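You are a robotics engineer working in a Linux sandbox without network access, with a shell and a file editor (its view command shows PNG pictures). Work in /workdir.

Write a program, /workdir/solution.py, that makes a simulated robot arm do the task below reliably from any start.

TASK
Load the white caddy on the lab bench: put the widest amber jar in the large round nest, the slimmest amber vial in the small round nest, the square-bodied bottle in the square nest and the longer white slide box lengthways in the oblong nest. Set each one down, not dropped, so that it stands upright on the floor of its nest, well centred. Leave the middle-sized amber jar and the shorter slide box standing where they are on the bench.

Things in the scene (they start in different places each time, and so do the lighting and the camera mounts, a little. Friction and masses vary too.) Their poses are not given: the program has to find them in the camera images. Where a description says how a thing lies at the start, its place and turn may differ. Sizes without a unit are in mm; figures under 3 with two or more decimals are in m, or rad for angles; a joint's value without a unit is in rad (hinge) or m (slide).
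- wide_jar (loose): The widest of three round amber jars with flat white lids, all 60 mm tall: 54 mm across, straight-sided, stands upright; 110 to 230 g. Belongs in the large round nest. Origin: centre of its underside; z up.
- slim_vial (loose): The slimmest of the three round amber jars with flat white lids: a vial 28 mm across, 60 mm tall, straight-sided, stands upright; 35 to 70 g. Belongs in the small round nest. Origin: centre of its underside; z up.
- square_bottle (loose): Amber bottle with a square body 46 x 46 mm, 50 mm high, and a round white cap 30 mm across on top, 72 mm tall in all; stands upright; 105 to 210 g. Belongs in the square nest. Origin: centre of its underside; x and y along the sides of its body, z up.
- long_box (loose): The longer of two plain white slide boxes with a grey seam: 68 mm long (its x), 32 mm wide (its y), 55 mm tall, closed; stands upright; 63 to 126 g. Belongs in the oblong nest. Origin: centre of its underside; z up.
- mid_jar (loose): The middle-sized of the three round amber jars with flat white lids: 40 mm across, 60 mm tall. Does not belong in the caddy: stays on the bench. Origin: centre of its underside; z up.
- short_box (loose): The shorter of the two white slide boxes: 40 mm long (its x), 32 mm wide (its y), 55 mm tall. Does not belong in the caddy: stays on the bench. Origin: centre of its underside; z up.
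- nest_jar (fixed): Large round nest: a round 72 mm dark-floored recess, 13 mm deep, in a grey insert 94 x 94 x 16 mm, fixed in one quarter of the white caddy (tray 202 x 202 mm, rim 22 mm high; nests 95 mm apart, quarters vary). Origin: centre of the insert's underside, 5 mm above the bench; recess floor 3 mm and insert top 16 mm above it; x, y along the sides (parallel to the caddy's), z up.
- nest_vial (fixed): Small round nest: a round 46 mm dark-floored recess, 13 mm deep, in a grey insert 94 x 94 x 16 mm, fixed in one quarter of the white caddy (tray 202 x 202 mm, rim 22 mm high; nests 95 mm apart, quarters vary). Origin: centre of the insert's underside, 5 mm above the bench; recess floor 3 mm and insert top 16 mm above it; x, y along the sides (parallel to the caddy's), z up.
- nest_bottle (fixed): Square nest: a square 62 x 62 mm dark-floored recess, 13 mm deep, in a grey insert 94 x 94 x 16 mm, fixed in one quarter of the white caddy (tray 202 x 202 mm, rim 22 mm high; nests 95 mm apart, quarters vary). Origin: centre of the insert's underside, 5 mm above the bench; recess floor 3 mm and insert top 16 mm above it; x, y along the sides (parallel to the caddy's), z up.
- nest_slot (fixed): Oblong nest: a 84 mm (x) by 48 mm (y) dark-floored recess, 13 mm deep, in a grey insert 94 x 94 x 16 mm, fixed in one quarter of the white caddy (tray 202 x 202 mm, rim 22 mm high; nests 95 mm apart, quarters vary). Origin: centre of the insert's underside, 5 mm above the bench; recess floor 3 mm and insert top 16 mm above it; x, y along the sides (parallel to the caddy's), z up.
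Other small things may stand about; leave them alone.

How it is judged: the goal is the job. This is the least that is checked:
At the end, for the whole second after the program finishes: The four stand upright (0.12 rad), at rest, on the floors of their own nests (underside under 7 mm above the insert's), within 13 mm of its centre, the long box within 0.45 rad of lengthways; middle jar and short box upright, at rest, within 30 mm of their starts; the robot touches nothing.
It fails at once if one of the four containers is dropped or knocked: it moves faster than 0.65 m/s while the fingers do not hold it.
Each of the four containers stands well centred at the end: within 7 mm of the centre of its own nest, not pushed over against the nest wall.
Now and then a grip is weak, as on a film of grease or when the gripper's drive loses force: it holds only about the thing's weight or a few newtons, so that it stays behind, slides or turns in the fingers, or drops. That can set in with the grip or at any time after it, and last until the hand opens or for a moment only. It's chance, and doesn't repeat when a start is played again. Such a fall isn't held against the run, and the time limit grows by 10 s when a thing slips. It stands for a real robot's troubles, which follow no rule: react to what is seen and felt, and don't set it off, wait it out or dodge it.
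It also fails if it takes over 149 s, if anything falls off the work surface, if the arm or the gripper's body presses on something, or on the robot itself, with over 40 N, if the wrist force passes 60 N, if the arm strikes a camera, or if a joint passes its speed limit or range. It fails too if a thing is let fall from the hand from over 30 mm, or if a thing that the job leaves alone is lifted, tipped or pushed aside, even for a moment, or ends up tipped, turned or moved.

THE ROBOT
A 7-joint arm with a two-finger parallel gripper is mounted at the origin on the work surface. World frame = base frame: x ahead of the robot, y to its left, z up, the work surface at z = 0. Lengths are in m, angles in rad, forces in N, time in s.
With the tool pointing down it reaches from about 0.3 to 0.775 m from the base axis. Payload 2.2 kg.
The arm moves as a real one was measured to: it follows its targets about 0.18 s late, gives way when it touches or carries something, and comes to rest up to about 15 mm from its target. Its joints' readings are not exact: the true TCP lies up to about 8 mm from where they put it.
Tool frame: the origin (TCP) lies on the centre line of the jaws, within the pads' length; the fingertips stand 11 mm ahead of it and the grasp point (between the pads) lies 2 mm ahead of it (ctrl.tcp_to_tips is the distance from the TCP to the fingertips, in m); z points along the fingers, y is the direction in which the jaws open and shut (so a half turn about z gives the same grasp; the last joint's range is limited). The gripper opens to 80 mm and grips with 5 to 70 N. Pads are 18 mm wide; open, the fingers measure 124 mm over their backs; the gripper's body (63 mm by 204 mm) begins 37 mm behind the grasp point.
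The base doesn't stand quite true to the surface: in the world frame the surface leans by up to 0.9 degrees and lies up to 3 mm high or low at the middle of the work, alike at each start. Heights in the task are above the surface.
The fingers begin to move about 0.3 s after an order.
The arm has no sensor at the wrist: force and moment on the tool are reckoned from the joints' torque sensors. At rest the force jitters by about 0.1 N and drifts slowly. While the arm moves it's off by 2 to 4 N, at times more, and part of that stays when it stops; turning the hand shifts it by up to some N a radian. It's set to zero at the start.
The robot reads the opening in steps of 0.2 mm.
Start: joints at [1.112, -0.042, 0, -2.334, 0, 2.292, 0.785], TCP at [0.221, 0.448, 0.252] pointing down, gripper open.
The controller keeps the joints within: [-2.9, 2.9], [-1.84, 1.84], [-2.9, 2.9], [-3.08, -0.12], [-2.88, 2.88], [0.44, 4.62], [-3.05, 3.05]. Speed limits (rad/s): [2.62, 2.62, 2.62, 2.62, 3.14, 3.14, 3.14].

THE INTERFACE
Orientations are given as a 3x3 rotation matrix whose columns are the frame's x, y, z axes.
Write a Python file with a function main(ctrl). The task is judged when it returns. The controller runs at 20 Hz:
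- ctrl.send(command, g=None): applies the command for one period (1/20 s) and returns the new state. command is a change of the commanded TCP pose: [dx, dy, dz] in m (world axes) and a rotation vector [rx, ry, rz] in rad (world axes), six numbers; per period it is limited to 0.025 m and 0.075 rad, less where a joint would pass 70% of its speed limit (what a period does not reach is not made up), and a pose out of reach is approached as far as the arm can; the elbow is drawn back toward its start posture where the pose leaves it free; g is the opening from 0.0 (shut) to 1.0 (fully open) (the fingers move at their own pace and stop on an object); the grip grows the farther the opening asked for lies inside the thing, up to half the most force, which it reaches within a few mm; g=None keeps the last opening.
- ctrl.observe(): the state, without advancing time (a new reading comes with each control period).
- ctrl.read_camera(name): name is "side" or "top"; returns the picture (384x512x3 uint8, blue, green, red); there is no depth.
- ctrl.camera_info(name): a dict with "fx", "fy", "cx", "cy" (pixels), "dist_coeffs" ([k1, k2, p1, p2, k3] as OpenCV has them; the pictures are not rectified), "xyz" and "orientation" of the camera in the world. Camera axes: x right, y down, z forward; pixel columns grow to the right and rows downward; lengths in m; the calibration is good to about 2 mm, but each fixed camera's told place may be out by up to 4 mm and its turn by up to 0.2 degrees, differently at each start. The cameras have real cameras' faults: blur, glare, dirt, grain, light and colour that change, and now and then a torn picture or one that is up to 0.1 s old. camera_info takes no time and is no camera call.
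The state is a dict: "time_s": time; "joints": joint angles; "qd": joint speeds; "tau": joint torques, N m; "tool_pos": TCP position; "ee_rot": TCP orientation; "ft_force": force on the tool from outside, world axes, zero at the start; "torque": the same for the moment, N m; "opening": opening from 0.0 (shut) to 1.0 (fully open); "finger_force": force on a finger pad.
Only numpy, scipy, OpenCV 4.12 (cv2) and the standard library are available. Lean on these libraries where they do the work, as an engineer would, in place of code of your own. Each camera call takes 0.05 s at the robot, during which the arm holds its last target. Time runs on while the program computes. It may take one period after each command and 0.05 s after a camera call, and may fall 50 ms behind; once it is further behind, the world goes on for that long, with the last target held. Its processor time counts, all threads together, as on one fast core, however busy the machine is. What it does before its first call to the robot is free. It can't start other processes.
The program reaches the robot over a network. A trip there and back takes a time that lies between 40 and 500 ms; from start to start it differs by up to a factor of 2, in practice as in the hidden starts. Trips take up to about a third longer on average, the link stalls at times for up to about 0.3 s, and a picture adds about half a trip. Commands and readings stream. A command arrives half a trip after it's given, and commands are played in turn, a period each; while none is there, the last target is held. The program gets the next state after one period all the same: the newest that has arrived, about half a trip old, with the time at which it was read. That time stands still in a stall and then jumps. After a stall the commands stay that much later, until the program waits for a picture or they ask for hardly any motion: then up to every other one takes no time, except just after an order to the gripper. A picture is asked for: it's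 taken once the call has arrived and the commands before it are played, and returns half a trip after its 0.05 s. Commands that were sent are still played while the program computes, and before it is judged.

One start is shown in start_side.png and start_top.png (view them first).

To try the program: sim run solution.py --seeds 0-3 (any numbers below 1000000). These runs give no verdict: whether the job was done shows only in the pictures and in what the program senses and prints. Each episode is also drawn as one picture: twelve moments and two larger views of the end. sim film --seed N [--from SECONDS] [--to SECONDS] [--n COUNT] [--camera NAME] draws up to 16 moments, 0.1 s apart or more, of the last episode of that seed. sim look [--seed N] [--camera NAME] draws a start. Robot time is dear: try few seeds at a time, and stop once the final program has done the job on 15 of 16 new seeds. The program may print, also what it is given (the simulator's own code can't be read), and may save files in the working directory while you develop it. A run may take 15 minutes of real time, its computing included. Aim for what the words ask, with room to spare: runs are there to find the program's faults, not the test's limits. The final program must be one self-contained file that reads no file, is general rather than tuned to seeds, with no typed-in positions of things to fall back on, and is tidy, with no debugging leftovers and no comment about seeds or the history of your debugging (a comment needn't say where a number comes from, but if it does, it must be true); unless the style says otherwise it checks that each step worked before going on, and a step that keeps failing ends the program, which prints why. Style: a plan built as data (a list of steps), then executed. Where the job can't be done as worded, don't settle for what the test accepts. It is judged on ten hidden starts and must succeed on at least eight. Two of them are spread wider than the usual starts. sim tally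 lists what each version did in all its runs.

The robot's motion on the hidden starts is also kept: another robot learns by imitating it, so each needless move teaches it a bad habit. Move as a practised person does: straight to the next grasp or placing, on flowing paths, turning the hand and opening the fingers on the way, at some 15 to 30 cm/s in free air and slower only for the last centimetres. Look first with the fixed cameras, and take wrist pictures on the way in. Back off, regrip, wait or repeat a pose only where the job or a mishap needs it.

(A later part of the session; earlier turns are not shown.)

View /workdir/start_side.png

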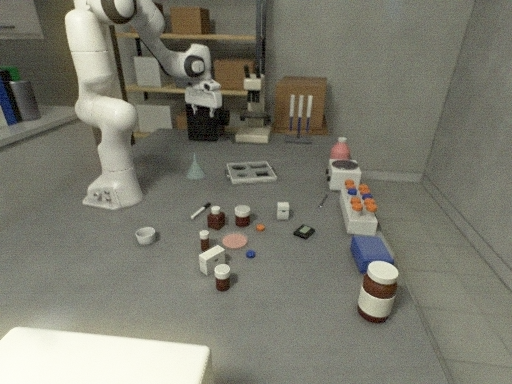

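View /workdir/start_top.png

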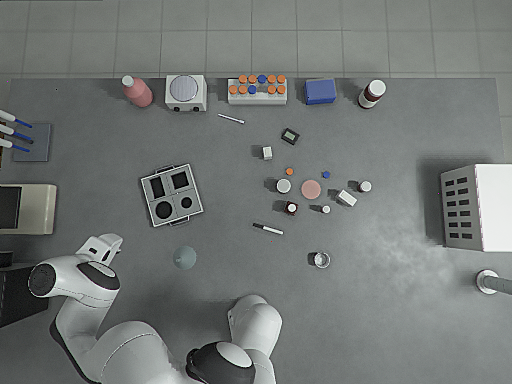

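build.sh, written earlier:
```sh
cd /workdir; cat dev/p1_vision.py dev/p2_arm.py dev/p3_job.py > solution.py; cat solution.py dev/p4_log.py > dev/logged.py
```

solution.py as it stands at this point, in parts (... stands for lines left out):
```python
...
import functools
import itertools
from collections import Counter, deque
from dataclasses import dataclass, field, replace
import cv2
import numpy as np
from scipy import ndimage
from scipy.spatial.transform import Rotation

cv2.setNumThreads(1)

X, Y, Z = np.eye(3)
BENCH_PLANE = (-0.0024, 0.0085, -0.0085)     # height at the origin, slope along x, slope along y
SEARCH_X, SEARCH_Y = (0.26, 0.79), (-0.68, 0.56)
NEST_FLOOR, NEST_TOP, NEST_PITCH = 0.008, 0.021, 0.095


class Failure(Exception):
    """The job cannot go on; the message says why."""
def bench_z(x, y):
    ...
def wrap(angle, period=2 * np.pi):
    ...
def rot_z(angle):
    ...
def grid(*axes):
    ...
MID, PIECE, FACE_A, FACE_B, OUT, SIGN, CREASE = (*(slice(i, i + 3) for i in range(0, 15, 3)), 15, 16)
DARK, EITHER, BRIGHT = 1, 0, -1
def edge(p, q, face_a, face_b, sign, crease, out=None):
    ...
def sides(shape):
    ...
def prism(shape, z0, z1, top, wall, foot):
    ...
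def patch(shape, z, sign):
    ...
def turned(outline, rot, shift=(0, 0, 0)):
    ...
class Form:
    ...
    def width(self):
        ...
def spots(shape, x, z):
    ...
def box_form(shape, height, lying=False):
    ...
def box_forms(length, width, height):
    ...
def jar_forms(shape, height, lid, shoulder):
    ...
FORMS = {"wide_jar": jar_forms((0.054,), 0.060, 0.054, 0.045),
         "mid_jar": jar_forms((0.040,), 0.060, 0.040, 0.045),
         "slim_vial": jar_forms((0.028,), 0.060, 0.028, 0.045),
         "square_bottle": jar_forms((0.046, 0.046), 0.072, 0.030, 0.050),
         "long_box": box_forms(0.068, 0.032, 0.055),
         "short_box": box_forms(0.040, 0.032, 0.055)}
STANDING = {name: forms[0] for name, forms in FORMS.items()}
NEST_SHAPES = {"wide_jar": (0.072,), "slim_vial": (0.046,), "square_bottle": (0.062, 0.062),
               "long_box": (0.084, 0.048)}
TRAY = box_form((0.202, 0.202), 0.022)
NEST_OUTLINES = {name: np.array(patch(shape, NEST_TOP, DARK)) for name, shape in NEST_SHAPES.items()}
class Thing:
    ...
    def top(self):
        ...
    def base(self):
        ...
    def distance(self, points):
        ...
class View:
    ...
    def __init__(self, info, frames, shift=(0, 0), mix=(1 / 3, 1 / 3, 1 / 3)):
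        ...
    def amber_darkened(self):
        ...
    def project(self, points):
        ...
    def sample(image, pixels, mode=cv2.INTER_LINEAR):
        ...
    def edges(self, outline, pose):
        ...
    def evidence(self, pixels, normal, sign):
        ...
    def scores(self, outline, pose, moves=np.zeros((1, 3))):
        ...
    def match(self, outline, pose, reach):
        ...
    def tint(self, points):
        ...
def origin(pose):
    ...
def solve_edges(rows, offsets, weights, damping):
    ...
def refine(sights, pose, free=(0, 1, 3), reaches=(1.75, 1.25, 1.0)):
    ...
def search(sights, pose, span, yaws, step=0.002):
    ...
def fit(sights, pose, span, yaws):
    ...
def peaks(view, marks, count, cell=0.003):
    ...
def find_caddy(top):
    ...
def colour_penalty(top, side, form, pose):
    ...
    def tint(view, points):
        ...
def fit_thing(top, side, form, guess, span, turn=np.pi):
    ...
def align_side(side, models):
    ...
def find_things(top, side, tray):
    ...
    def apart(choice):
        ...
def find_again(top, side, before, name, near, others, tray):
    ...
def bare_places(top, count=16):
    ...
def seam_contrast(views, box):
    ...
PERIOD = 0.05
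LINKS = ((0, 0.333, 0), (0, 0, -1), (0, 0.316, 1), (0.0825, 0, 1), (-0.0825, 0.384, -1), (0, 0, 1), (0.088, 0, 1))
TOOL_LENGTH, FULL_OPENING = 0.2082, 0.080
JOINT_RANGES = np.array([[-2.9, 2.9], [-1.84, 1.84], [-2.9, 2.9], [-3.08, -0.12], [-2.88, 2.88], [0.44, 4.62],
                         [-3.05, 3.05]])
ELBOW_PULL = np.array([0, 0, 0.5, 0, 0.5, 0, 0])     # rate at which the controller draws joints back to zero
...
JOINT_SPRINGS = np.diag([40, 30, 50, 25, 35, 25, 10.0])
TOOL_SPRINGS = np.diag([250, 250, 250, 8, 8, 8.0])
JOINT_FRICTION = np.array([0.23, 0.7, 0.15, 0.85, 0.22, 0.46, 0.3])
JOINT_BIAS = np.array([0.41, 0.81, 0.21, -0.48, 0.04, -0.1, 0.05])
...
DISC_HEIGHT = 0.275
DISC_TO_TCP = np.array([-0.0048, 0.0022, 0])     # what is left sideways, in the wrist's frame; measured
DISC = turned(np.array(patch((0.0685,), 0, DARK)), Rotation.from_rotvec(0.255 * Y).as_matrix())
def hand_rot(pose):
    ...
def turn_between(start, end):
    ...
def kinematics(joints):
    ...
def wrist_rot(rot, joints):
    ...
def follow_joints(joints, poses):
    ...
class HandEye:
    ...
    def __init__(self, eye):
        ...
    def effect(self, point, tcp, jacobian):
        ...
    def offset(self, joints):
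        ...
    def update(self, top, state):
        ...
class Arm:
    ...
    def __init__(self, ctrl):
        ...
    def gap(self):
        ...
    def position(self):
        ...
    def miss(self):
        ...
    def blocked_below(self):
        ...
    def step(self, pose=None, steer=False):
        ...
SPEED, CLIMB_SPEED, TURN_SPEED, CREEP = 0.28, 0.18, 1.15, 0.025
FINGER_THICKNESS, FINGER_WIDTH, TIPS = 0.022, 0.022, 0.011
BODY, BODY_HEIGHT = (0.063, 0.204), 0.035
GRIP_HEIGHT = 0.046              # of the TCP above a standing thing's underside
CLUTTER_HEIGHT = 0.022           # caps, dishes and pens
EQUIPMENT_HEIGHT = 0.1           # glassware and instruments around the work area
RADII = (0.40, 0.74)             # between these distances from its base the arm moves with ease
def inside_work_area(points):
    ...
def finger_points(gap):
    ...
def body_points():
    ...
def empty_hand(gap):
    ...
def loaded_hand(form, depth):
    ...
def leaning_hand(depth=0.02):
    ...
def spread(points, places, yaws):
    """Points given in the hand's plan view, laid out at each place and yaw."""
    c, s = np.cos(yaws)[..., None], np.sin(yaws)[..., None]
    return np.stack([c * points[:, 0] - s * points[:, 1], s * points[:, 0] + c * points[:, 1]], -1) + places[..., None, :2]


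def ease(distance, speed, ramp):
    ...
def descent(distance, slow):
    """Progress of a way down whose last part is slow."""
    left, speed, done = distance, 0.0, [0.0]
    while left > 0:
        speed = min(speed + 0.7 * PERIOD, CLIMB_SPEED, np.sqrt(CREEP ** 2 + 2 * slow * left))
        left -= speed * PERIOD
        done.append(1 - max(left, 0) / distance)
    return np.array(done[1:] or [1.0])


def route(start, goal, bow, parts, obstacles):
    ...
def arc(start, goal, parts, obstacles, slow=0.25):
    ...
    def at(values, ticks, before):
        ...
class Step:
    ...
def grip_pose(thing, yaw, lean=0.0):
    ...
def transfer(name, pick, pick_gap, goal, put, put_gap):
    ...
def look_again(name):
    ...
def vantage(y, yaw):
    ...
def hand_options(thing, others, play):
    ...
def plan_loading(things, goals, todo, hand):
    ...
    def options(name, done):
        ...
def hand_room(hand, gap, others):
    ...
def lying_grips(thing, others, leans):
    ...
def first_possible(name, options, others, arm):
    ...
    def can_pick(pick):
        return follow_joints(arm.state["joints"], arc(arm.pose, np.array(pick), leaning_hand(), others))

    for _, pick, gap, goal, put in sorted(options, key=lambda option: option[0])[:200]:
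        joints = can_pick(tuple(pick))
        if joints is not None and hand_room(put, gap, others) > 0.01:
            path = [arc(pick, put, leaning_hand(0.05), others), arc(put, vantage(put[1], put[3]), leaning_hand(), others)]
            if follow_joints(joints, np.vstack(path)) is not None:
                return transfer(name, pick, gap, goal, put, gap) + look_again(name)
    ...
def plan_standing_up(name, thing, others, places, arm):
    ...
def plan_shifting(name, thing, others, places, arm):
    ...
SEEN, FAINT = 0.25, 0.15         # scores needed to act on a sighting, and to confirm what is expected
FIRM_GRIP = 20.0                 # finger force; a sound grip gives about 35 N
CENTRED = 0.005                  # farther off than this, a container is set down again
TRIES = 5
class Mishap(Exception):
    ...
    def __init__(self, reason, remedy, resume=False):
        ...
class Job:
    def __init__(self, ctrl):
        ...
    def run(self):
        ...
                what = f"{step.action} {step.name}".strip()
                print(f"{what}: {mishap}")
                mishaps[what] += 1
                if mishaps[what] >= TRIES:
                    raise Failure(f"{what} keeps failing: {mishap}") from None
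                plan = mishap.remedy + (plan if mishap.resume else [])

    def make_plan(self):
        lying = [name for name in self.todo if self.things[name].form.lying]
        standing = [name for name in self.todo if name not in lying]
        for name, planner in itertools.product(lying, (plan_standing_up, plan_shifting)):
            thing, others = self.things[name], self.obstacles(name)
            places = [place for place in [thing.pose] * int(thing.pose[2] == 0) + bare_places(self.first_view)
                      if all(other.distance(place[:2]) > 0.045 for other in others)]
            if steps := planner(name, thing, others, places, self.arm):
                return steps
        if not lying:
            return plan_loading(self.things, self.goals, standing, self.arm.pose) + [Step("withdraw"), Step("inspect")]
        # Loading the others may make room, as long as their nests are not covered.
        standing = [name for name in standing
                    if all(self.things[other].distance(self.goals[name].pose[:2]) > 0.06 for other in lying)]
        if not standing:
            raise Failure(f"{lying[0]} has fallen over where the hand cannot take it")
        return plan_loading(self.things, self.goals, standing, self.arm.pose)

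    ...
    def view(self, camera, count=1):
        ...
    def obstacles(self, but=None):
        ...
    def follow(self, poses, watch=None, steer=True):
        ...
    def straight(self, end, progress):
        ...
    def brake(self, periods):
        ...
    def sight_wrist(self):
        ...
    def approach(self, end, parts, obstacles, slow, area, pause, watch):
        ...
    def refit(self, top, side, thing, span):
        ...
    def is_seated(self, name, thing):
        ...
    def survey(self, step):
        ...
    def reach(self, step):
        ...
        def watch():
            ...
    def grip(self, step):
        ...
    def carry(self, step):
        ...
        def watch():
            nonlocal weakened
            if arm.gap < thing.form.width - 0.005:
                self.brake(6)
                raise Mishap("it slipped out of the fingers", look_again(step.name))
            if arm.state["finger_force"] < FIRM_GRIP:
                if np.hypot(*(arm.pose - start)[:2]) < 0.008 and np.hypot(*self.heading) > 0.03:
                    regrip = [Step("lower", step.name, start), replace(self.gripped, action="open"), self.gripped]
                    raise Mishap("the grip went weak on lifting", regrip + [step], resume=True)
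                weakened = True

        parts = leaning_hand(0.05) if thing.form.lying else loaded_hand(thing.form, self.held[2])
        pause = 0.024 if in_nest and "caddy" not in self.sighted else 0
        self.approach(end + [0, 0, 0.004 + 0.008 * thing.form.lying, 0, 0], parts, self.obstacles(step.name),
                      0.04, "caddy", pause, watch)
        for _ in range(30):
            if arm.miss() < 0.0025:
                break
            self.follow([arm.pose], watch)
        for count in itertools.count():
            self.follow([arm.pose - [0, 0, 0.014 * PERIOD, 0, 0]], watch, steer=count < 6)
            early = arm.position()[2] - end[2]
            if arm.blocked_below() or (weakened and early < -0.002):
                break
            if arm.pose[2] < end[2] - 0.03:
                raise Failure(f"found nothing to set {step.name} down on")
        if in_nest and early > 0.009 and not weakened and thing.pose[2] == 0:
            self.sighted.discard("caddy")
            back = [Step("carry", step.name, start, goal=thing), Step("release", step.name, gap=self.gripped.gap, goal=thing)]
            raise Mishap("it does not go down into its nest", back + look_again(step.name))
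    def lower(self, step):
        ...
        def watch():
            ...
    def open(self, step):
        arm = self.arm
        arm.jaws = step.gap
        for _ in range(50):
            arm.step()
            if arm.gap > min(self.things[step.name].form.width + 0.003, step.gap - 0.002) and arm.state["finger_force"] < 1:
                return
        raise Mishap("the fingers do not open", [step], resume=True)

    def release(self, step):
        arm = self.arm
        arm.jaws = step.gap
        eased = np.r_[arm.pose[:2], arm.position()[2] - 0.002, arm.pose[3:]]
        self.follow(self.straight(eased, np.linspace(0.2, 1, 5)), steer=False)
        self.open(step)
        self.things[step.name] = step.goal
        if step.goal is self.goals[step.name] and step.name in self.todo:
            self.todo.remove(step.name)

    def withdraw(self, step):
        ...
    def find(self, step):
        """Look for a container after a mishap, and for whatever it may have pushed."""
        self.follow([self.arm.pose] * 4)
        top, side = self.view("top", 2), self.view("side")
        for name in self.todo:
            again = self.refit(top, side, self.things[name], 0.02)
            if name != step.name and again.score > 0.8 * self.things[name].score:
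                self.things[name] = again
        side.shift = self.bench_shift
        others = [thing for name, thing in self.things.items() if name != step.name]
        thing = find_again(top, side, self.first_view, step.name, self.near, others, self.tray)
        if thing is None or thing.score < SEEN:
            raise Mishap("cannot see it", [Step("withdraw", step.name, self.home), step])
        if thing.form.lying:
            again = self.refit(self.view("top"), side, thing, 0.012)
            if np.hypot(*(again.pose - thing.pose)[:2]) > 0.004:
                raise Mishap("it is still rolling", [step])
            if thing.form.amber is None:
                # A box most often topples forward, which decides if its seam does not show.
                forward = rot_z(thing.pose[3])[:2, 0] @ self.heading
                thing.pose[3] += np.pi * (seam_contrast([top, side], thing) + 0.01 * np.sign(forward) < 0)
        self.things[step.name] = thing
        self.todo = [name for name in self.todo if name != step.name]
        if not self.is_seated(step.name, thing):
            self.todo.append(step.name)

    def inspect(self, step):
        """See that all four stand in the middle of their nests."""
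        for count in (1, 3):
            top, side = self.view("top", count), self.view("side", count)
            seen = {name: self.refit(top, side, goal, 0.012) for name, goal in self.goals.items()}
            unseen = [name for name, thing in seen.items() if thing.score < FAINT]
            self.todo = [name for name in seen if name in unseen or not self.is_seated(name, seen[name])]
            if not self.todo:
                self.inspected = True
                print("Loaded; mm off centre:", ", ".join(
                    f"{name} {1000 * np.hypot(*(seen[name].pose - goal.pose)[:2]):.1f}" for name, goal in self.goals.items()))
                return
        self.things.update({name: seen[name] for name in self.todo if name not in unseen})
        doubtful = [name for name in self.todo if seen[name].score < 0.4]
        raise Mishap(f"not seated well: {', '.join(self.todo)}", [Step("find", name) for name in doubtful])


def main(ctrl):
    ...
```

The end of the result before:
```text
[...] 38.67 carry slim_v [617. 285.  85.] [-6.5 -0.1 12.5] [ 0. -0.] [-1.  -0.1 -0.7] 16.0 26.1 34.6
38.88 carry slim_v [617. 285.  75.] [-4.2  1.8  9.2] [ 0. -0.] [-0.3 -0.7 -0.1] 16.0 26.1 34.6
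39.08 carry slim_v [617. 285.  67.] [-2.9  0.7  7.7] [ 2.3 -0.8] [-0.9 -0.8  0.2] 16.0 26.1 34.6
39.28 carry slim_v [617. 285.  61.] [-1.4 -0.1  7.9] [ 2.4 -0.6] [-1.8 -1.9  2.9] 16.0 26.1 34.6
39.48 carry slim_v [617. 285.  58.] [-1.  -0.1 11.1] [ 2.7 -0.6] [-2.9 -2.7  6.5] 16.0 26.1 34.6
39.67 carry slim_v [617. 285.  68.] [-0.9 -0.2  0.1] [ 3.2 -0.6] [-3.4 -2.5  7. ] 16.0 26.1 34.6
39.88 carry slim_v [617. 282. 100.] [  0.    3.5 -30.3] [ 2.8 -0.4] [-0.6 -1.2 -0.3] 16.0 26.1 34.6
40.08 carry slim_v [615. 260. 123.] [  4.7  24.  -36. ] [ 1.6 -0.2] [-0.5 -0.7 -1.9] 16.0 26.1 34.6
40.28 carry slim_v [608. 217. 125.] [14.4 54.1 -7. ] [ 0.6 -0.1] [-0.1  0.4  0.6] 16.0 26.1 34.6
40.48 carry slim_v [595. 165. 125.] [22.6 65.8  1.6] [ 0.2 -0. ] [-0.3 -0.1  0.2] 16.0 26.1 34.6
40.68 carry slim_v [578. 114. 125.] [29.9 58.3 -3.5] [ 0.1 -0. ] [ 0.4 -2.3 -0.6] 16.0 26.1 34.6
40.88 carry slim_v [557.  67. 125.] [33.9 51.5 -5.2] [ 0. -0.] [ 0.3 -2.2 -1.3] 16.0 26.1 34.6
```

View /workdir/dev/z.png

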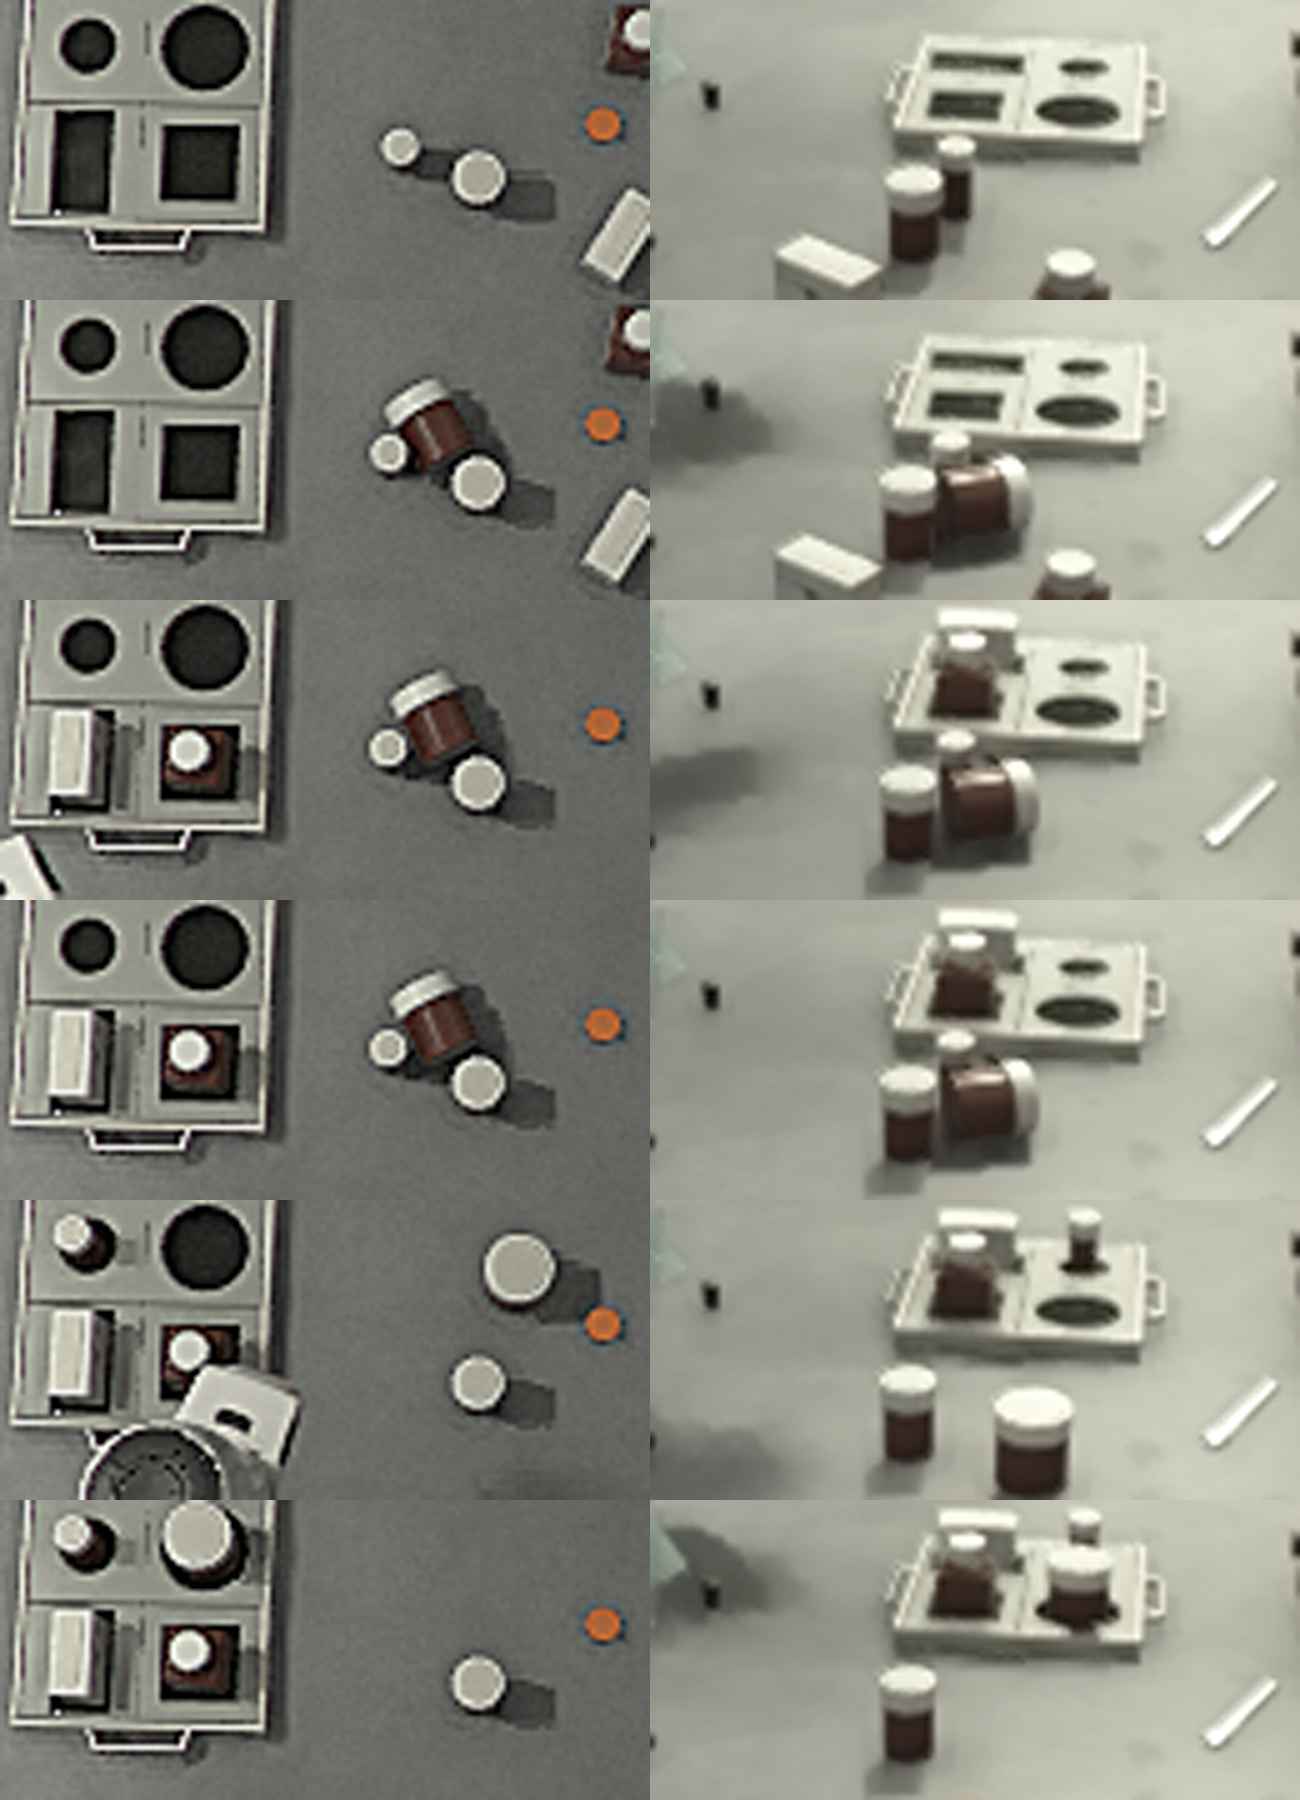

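```bash
cd /workdir; python3 - <<'E'
p='dev/p3_job.py';s=open(p).read()
s=s.replace('''        for name in self.todo:
            again = self.refit(top, side, self.things[name], 0.02)
            if name != step.name and again.score > 0.8 * self.things[name].score:
                self.things[name] = again
''','''        for name, other in self.things.items():
            if name != step.name and other is not self.goals.get(name):
                again = self.refit(top, side, other, 0.02)
                self.things[name] = again if again.score > FAINT else other
''')
s=s.replace('''            path = [arc(pick, put, leaning_hand(0.05), others), arc(put, vantage(put[1], put[3]), leaning_hand(), others)]
''','''            path = [arc(pick, put, leaning_hand(0.05), others),
                    arc(put, vantage(put[1], put[3]), leaning_hand(), others)]
''')
s=s.replace('''goal=thing), Step("release", step.name, gap=self.gripped.gap, goal=thing)]''','''goal=thing),
                    Step("release", step.name, gap=self.gripped.gap, goal=thing)]''')
s=s.replace('''        arm = self.arm
        arm.jaws = step.gap
        for _ in range(50):
            arm.step()
            if arm.gap > min(self.things[step.name].form.width + 0.003, step.gap - 0.002) and arm.state["finger_force"] < 1:
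''','''        arm = self.arm
        arm.jaws = step.gap
        clear = min(self.things[step.name].form.width + 0.003, step.gap - 0.002)
        for _ in range(50):
            arm.step()
            if arm.gap > clear and arm.state["finger_force"] < 1:
''')
s=s.replace('''                print("Loaded; mm off centre:", ", ".join(
                    f"{name} {1000 * np.hypot(*(seen[name].pose - goal.pose)[:2]):.1f}" for name, goal in self.goals.items()))
''','''                off = {name: 1000 * np.hypot(*(seen[name].pose - self.goals[name].pose)[:2]) for name in seen}
                print("Loaded; mm off centre:", ", ".join(f"{name} {mm:.1f}" for name, mm in off.items()))
''')
for a,b in (("survey","Find the caddy and the six containers."),("reach","Bring the open fingers around a container; they take their opening on the way."),("grip","Close the fingers; a picture taken meanwhile tells where the container sits between them."),("carry","Take the held container to its goal and lower it until it is felt to stand."),("open","Open the fingers until they are clear of the container."),("release","Take the pressure off the container and let go of it.")):
    s=s.replace(f"    def {a}(self, step):\n",f'    def {a}(self, step):\n        """{b}"""\n')
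s=s.replace("    def make_plan(self):\n",'    def make_plan(self):\n        """The steps still to take: first for any container that lies, then for those that stand."""\n')
open(p,'w').write(s)
p='dev/p2_arm.py';s=open(p).read()
s=s.replace('''    return np.stack([c * points[:, 0] - s * points[:, 1], s * points[:, 0] + c * points[:, 1]], -1) + places[..., None, :2]''','''    x, y = points.T
    return np.stack([c * x - s * y, s * x + c * y], -1) + places[..., None, :2]''')
s=s.replace('''"""Progress of a way down whose last part is slow."""''','''"""Progress of a way down that slows to a creep; slow is the deceleration."""''')
open(p,'w').write(s)
p='dev/p1_vision.py';s=open(p).read()
s=s.replace("BENCH_PLANE = (-0.0024, 0.0085, -0.0085)     # height at the origin, slope along x, slope along y","BENCH_PLANE = (-0.0024, 0.0085, -0.0085)     # height at the origin and slopes, measured with both cameras")
open(p,'w').write(s)
E
sh dev/build.sh; awk 'length>120{print FNR": "length}' solution.py; python3 - <<'E'
import pickle,cv2,numpy as np
L=pickle.load(open('old/340495.pkl','rb'))['log'];t=np.array([l['time_s'] for l in L]);P=np.array([l['tool_pos'] for l in L]);v=np.linalg.norm(np.diff(P,axis=0),axis=1)/np.maximum(np.diff(t),.04)
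im=np.full((900,1500,3),255,'u1');pl=lambda x,y,c:cv2.polylines(im,[np.c_[x,y].astype('i4')],False,c,1,cv2.LINE_AA)
pl(t[1:]*33,250-v*600,(200,0,0));pl(t*33,250-np.array([l['opening'] for l in L])*60,(0,150,0));cv2.line(im,(0,70),(1500,70),(200,200,200))
pl(700-P[:,1]*1400,560-P[:,2]*1400,(0,0,200));pl(700-P[:,1]*700,1080-P[:,0]*700,(0,0,0));cv2.imwrite('dev/z.png',im)
E
sim run solution.py --seeds 100-103
```

View /workdir/dev/z.png

```text
seed 100: ran (44.34 s, 0.95 s of it while the program computed)
  peaks (forces smoothed over 0.04 s; joint_speed as a share of its limit): {'wrist_N': 10.81, 'joint_speed': 0.24}
  printed:
    Loaded; mm off centre: wide_jar 1.5, slim_vial 1.7, square_bottle 0.8, long_box 0.8
seed 101: ran (40.68 s, 1.07 s of it while the program computed)
  peaks (forces smoothed over 0.04 s; joint_speed as a share of its limit): {'wrist_N': 5.79, 'joint_speed': 0.45}
  printed:
    Loaded; mm off centre: wide_jar 1.0, slim_vial 1.5, square_bottle 1.1, long_box 1.8
seed 102: ran (44.13 s, 1.04 s of it while the program computed)
  peaks (forces smoothed over 0.04 s; joint_speed as a share of its limit): {'wrist_N': 6.48, 'joint_speed': 0.4}
  printed:
    Loaded; mm off centre: wide_jar 1.0, slim_vial 1.9, square_bottle 1.5, long_box 2.1
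seed 103: ran (45.09 s, 0.98 s of it while the program computed)
  peaks (forces smoothed over 0.04 s; joint_speed as a share of its limit): {'wrist_N': 9.91, 'joint_speed': 0.28}
  printed:
    Loaded; mm off centre: wide_jar 0.6, slim_vial 2.0, square_bottle 3.0, long_box 1.2
seed 100 drawn, picture: /workdir/pics/film_55_100.png
seed 101 drawn, picture: /workdir/pics/film_55_101.png
seed 102 drawn, picture: /workdir/pics/film_55_102.png
seed 103 drawn, picture: /workdir/pics/film_55_103.png
4 run
```

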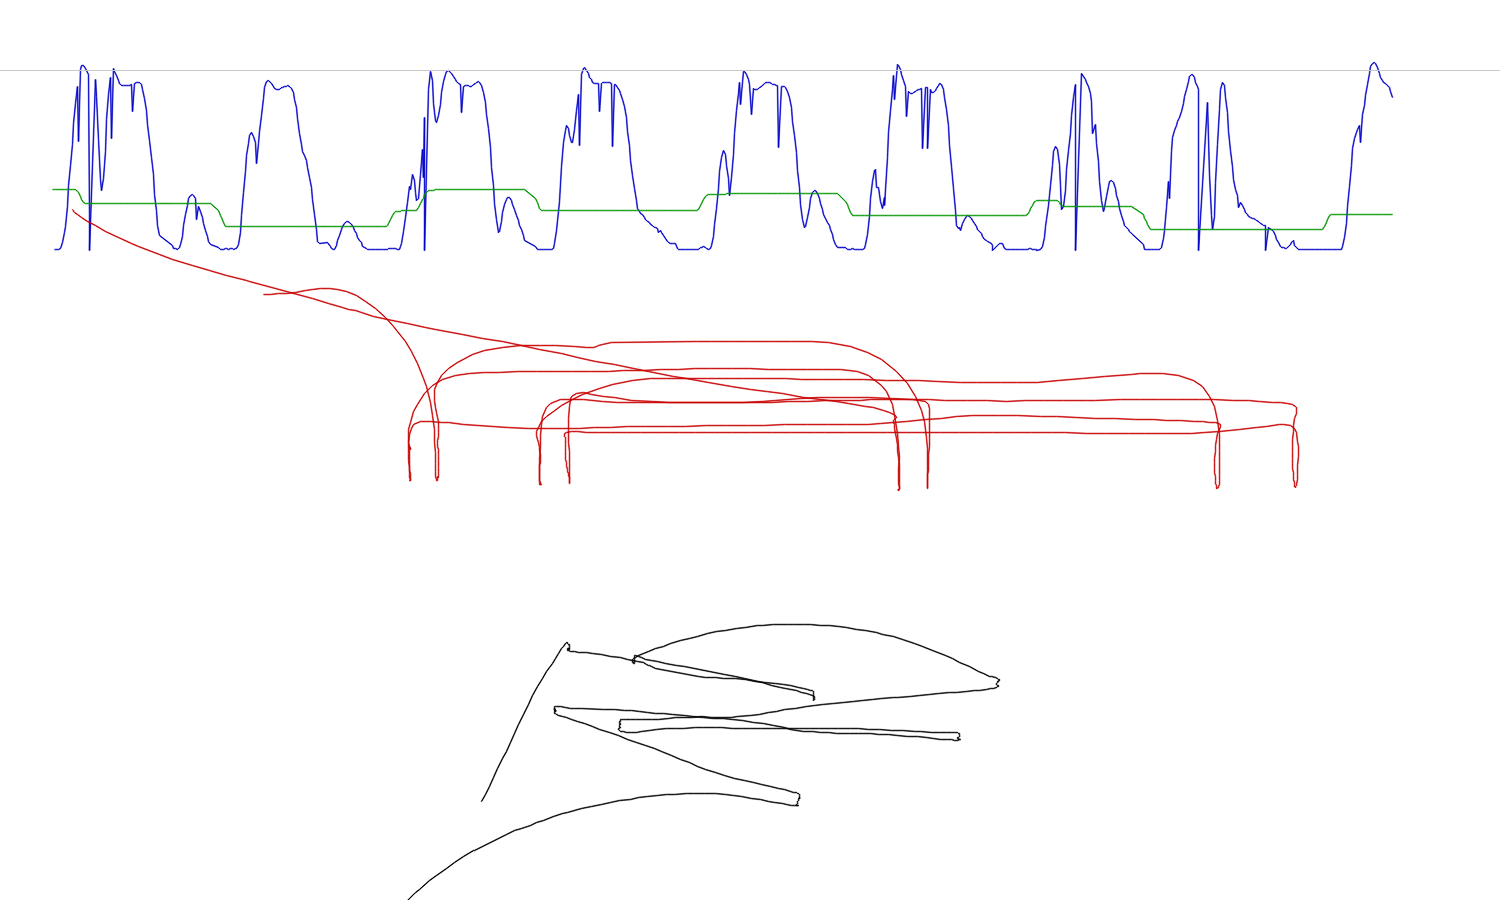

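```bash
cd /workdir && md5sum solution.py && sim run solution.py --seeds 104-109 2>&1 | tail -80
```

```text
5ac3383af8f660a7bc415972e6246671  solution.py
seed 104: ran (45.07 s, 1.08 s of it while the program computed)
  peaks (forces smoothed over 0.04 s; joint_speed as a share of its limit): {'wrist_N': 10.77, 'joint_speed': 0.3}
  printed:
    Loaded; mm off centre: wide_jar 1.2, slim_vial 2.6, square_bottle 0.5, long_box 0.6
seed 105: ran (44.15 s, 1.15 s of it while the program computed)
  peaks (forces smoothed over 0.04 s; joint_speed as a share of its limit): {'wrist_N': 6.01, 'joint_speed': 0.4}
  printed:
    Loaded; mm off centre: wide_jar 0.3, slim_vial 0.9, square_bottle 0.6, long_box 1.0
seed 106: ran (44.78 s, 0.92 s of it while the program computed)
  peaks (forces smoothed over 0.04 s; joint_speed as a share of its limit): {'wrist_N': 12.46, 'joint_speed': 0.46}
  printed:
    Loaded; mm off centre: wide_jar 2.4, slim_vial 0.7, square_bottle 1.0, long_box 3.4
seed 107: ran (40.62 s, 1.05 s of it while the program computed)
  peaks (forces smoothed over 0.04 s; joint_speed as a share of its limit): {'wrist_N': 12.33, 'joint_speed': 0.34}
  printed:
    Loaded; mm off centre: wide_jar 3.9, slim_vial 1.8, square_bottle 3.0, long_box 3.6
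seed 108: ran (44.02 s, 1.09 s of it while the program computed)
  peaks (forces smoothed over 0.04 s; joint_speed as a share of its limit): {'wrist_N': 12.47, 'joint_speed': 0.28}
  printed:
    Loaded; mm off centre: wide_jar 0.6, slim_vial 0.8, square_bottle 2.5, long_box 0.8
seed 109: ran (43.55 s, 1.57 s of it while the program computed)
  peaks (forces smoothed over 0.04 s; joint_speed as a share of its limit): {'wrist_N': 11.77, 'joint_speed': 0.42}
  printed:
    Loaded; mm off centre: wide_jar 1.9, slim_vial 1.6, square_bottle 1.5, long_box 1.5
seed 104 drawn, picture: /workdir/pics/film_61_104.png
seed 105 drawn, picture: /workdir/pics/film_61_105.png
seed 106 drawn, picture: /workdir/pics/film_61_106.png
seed 107 drawn, picture: /workdir/pics/film_61_107.png
seed 108 drawn, picture: /workdir/pics/film_61_108.png
seed 109 drawn, picture: /workdir/pics/film_61_109.png
6 run
```

```bash
cd /workdir && sim run solution.py --seeds 110-115 2>&1 | tail -80; sim tally | tail -40
```

View /workdir/pics/film_61_107.png

```text
seed 110: ran (47.99 s, 0.97 s of it while the program computed)
  peaks (forces smoothed over 0.04 s; joint_speed as a share of its limit): {'wrist_N': 10.99, 'joint_speed': 0.33}
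  printed:
    carry slim_vial: the grip went weak on lifting
    Loaded; mm off centre: wide_jar 0.6, slim_vial 0.2, square_bottle 2.4, long_box 0.1
seed 111: ran (43.58 s, 0.82 s of it while the program computed)
  peaks (forces smoothed over 0.04 s; joint_speed as a share of its limit): {'wrist_N': 12.11, 'joint_speed': 0.34}
  printed:
    Loaded; mm off centre: wide_jar 1.7, slim_vial 2.4, square_bottle 2.9, long_box 1.1
seed 112: ran (48.08 s, 0.83 s of it while the program computed)
  peaks (forces smoothed over 0.04 s; joint_speed as a share of its limit): {'wrist_N': 8.0, 'joint_speed': 0.47}
  printed:
    carry slim_vial: the grip went weak on lifting
    Loaded; mm off centre: wide_jar 0.3, slim_vial 0.7, square_bottle 0.4, long_box 3.6
seed 113: ran (46.28 s, 1.15 s of it while the program computed)
  peaks (forces smoothed over 0.04 s; joint_speed as a share of its limit): {'wrist_N': 11.98, 'joint_speed': 0.38}
  printed:
    Loaded; mm off centre: wide_jar 2.6, slim_vial 0.7, square_bottle 2.1, long_box 2.1
seed 114: ran (48.85 s, 0.76 s of it while the program computed)
  peaks (forces smoothed over 0.04 s; joint_speed as a share of its limit): {'wrist_N': 13.4, 'joint_speed': 0.41}
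  printed:
    carry square_bottle: the grip went weak on lifting
    Loaded; mm off centre: wide_jar 2.1, slim_vial 2.4, square_bottle 0.9, long_box 0.4
seed 115: ran (41.25 s, 1.01 s of it while the program computed)
  peaks (forces smoothed over 0.04 s; joint_speed as a share of its limit): {'wrist_N': 7.59, 'joint_speed': 0.32}
  printed:
    Loaded; mm off centre: wide_jar 1.4, slim_vial 0.7, square_bottle 0.6, long_box 0.5
seed 110 drawn, picture: /workdir/pics/film_67_110.png
seed 111 drawn, picture: /workdir/pics/film_67_111.png
seed 112 drawn, picture: /workdir/pics/film_67_112.png
seed 113 drawn, picture: /workdir/pics/film_67_113.png
seed 114 drawn, picture: /workdir/pics/film_67_114.png
seed 115 drawn, picture: /workdir/pics/film_67_115.png
6 run
versions 1-1: 2 runs
version 2, dev/cap.py: 14 runs, on seeds 2-15; peak wrist force 0 N, highest fall 0 mm, largest shift of a thing to be left alone 0 mm
version 3, dev/mv.py: 2 runs, on seeds 0-1; peak wrist force 1 N, highest fall 0 mm, largest shift of a thing to be left alone 0 mm
version 4, dev/mv2.py: 3 runs, on seeds 2-4; peak wrist force 1 N, highest fall 0 mm, largest shift of a thing to be left alone 0 mm
version 5, dev/logged.py: 2 runs, on seeds 0-1; peak wrist force 10 N, highest fall 0 mm, largest shift of a thing to be left alone 0 mm
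version 6, dev/logged.py: 4 runs, on seeds 0-3; peak wrist force 12 N, highest fall 0 mm, largest shift of a thing to be left alone 0 mm
version 7, dev/logged.py: 8 runs, on seeds 4-11; peak wrist force 13 N, highest fall 0 mm, largest shift of a thing to be left alone 0 mm
version 8, dev/logged.py: 4 runs, on seeds 12-15; peak wrist force 12 N, highest fall 0 mm, largest shift of a thing to be left alone 0 mm
version 9, dev/dropped.py: 4 runs, on seeds 20-23; peak wrist force 11 N, highest fall 63 mm, largest shift of a thing to be left alone 126 mm
version 10, dev/dropped.py: 3 runs, on seeds 20-22; peak wrist force 11 N, highest fall 51 mm, largest shift of a thing to be left alone 128 mm
version 11, dev/boxtest.py: 1 runs, on seeds 14; peak wrist force 11 N, highest fall 0 mm, largest shift of a thing to be left alone 0 mm
version 12, dev/dropped.py: 4 runs, on seeds 24-27; peak wrist force 11 N, highest fall 59 mm, largest shift of a thing to be left alone 75 mm
version 13, solution.py as it stands: 16 runs, on seeds 100-115; peak wrist force 13 N, highest fall 0 mm, largest shift of a thing to be left alone 0 mm
```

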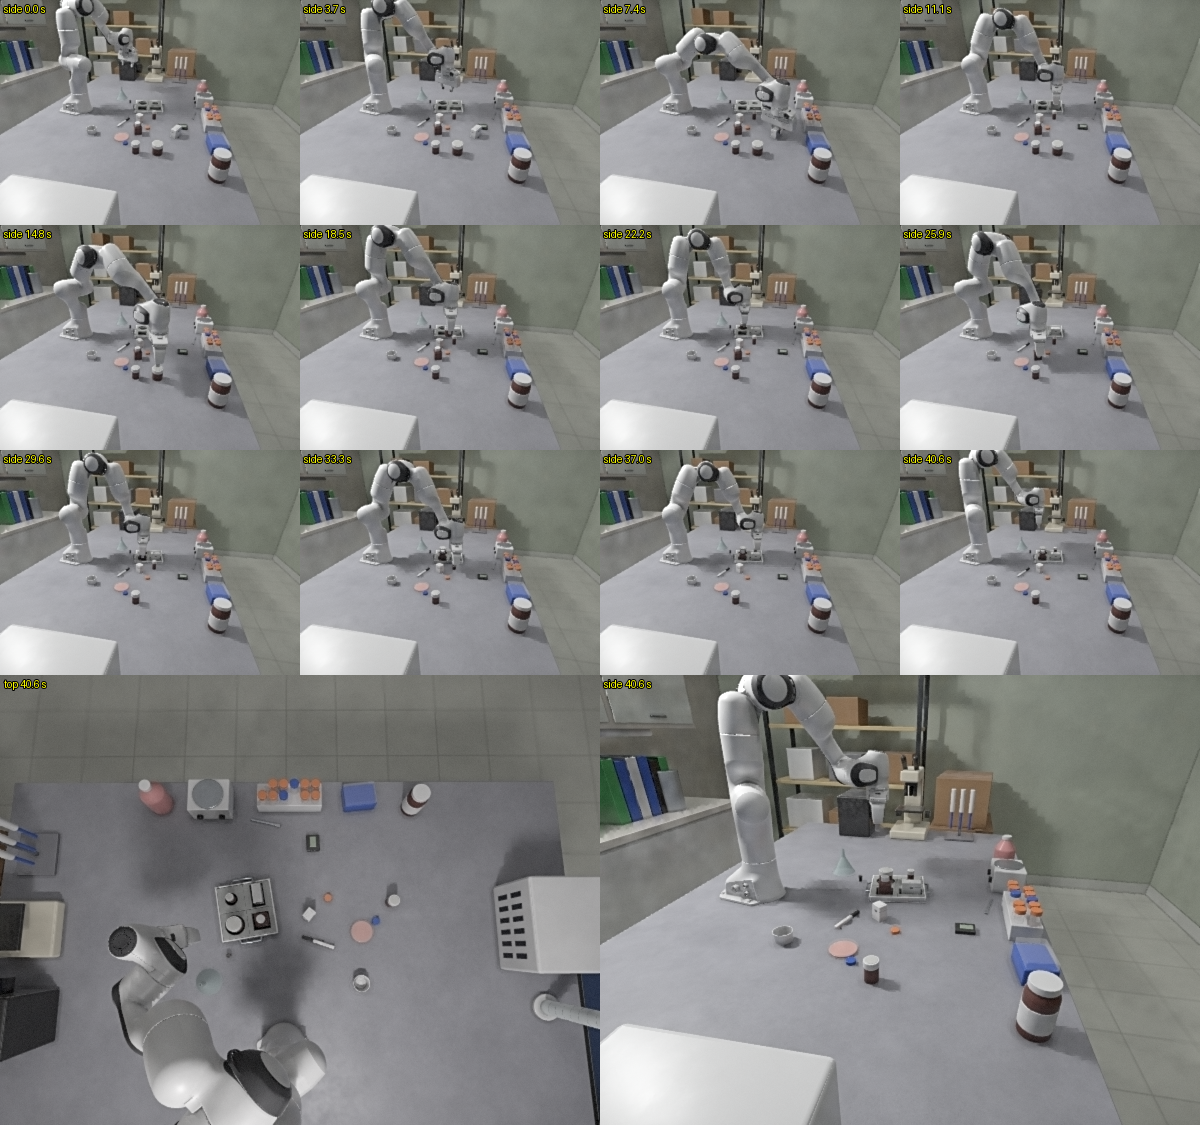

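```bash
cd /workdir && python3 - <<'E'
import cv2,glob,numpy as np
t=[]
for s in range(100,116):
    f=sorted(glob.glob(f'pics/film_*_{s}.png'))[-1]
    im=cv2.imread(f)[675:,:600][130:350,170:450]
    im=cv2.resize(im,None,fx=1.6,fy=1.6,interpolation=cv2.INTER_CUBIC)
    cv2.putText(im,str(s),(5,20),0,0.7,(0,255,255),2)
    t.append(im)
cv2.imwrite('dev/z.png',np.vstack([np.hstack(t[i:i+4]) for i in range(0,16,4)]))
E
wc -l solution.py; grep -n "open(\|import \|seed" solution.py
```

View /workdir/dev/z.png

```text
1164 solution.py
7:import functools
8:import itertools
9:from collections import Counter, deque
10:from dataclasses import dataclass, field, replace
12:import cv2
13:import numpy as np
14:from scipy import ndimage
15:from scipy.spatial.transform import Rotation
1082:    def open(self, step):
1099:        self.open(step)
```

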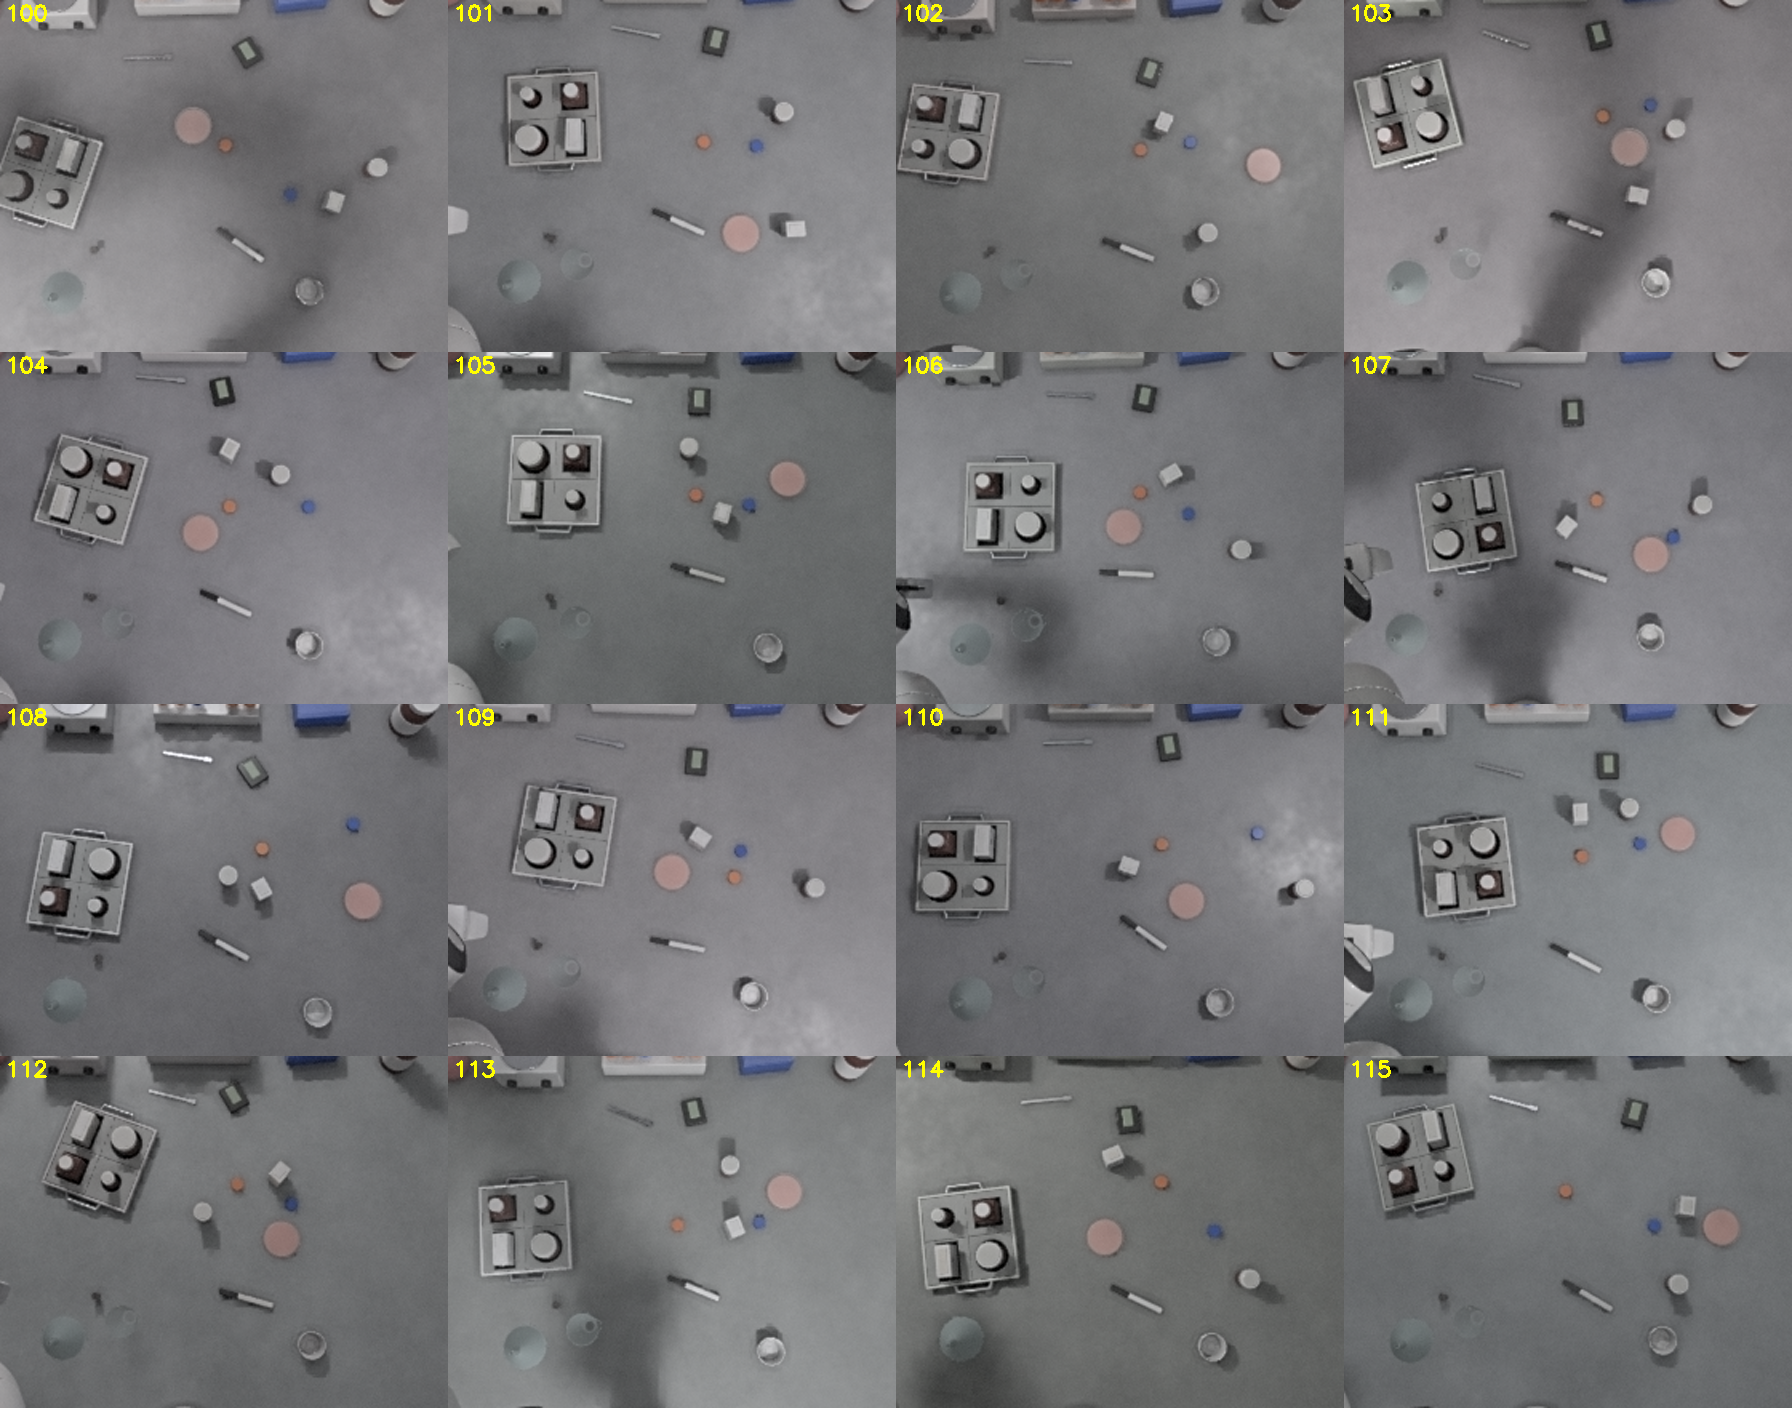

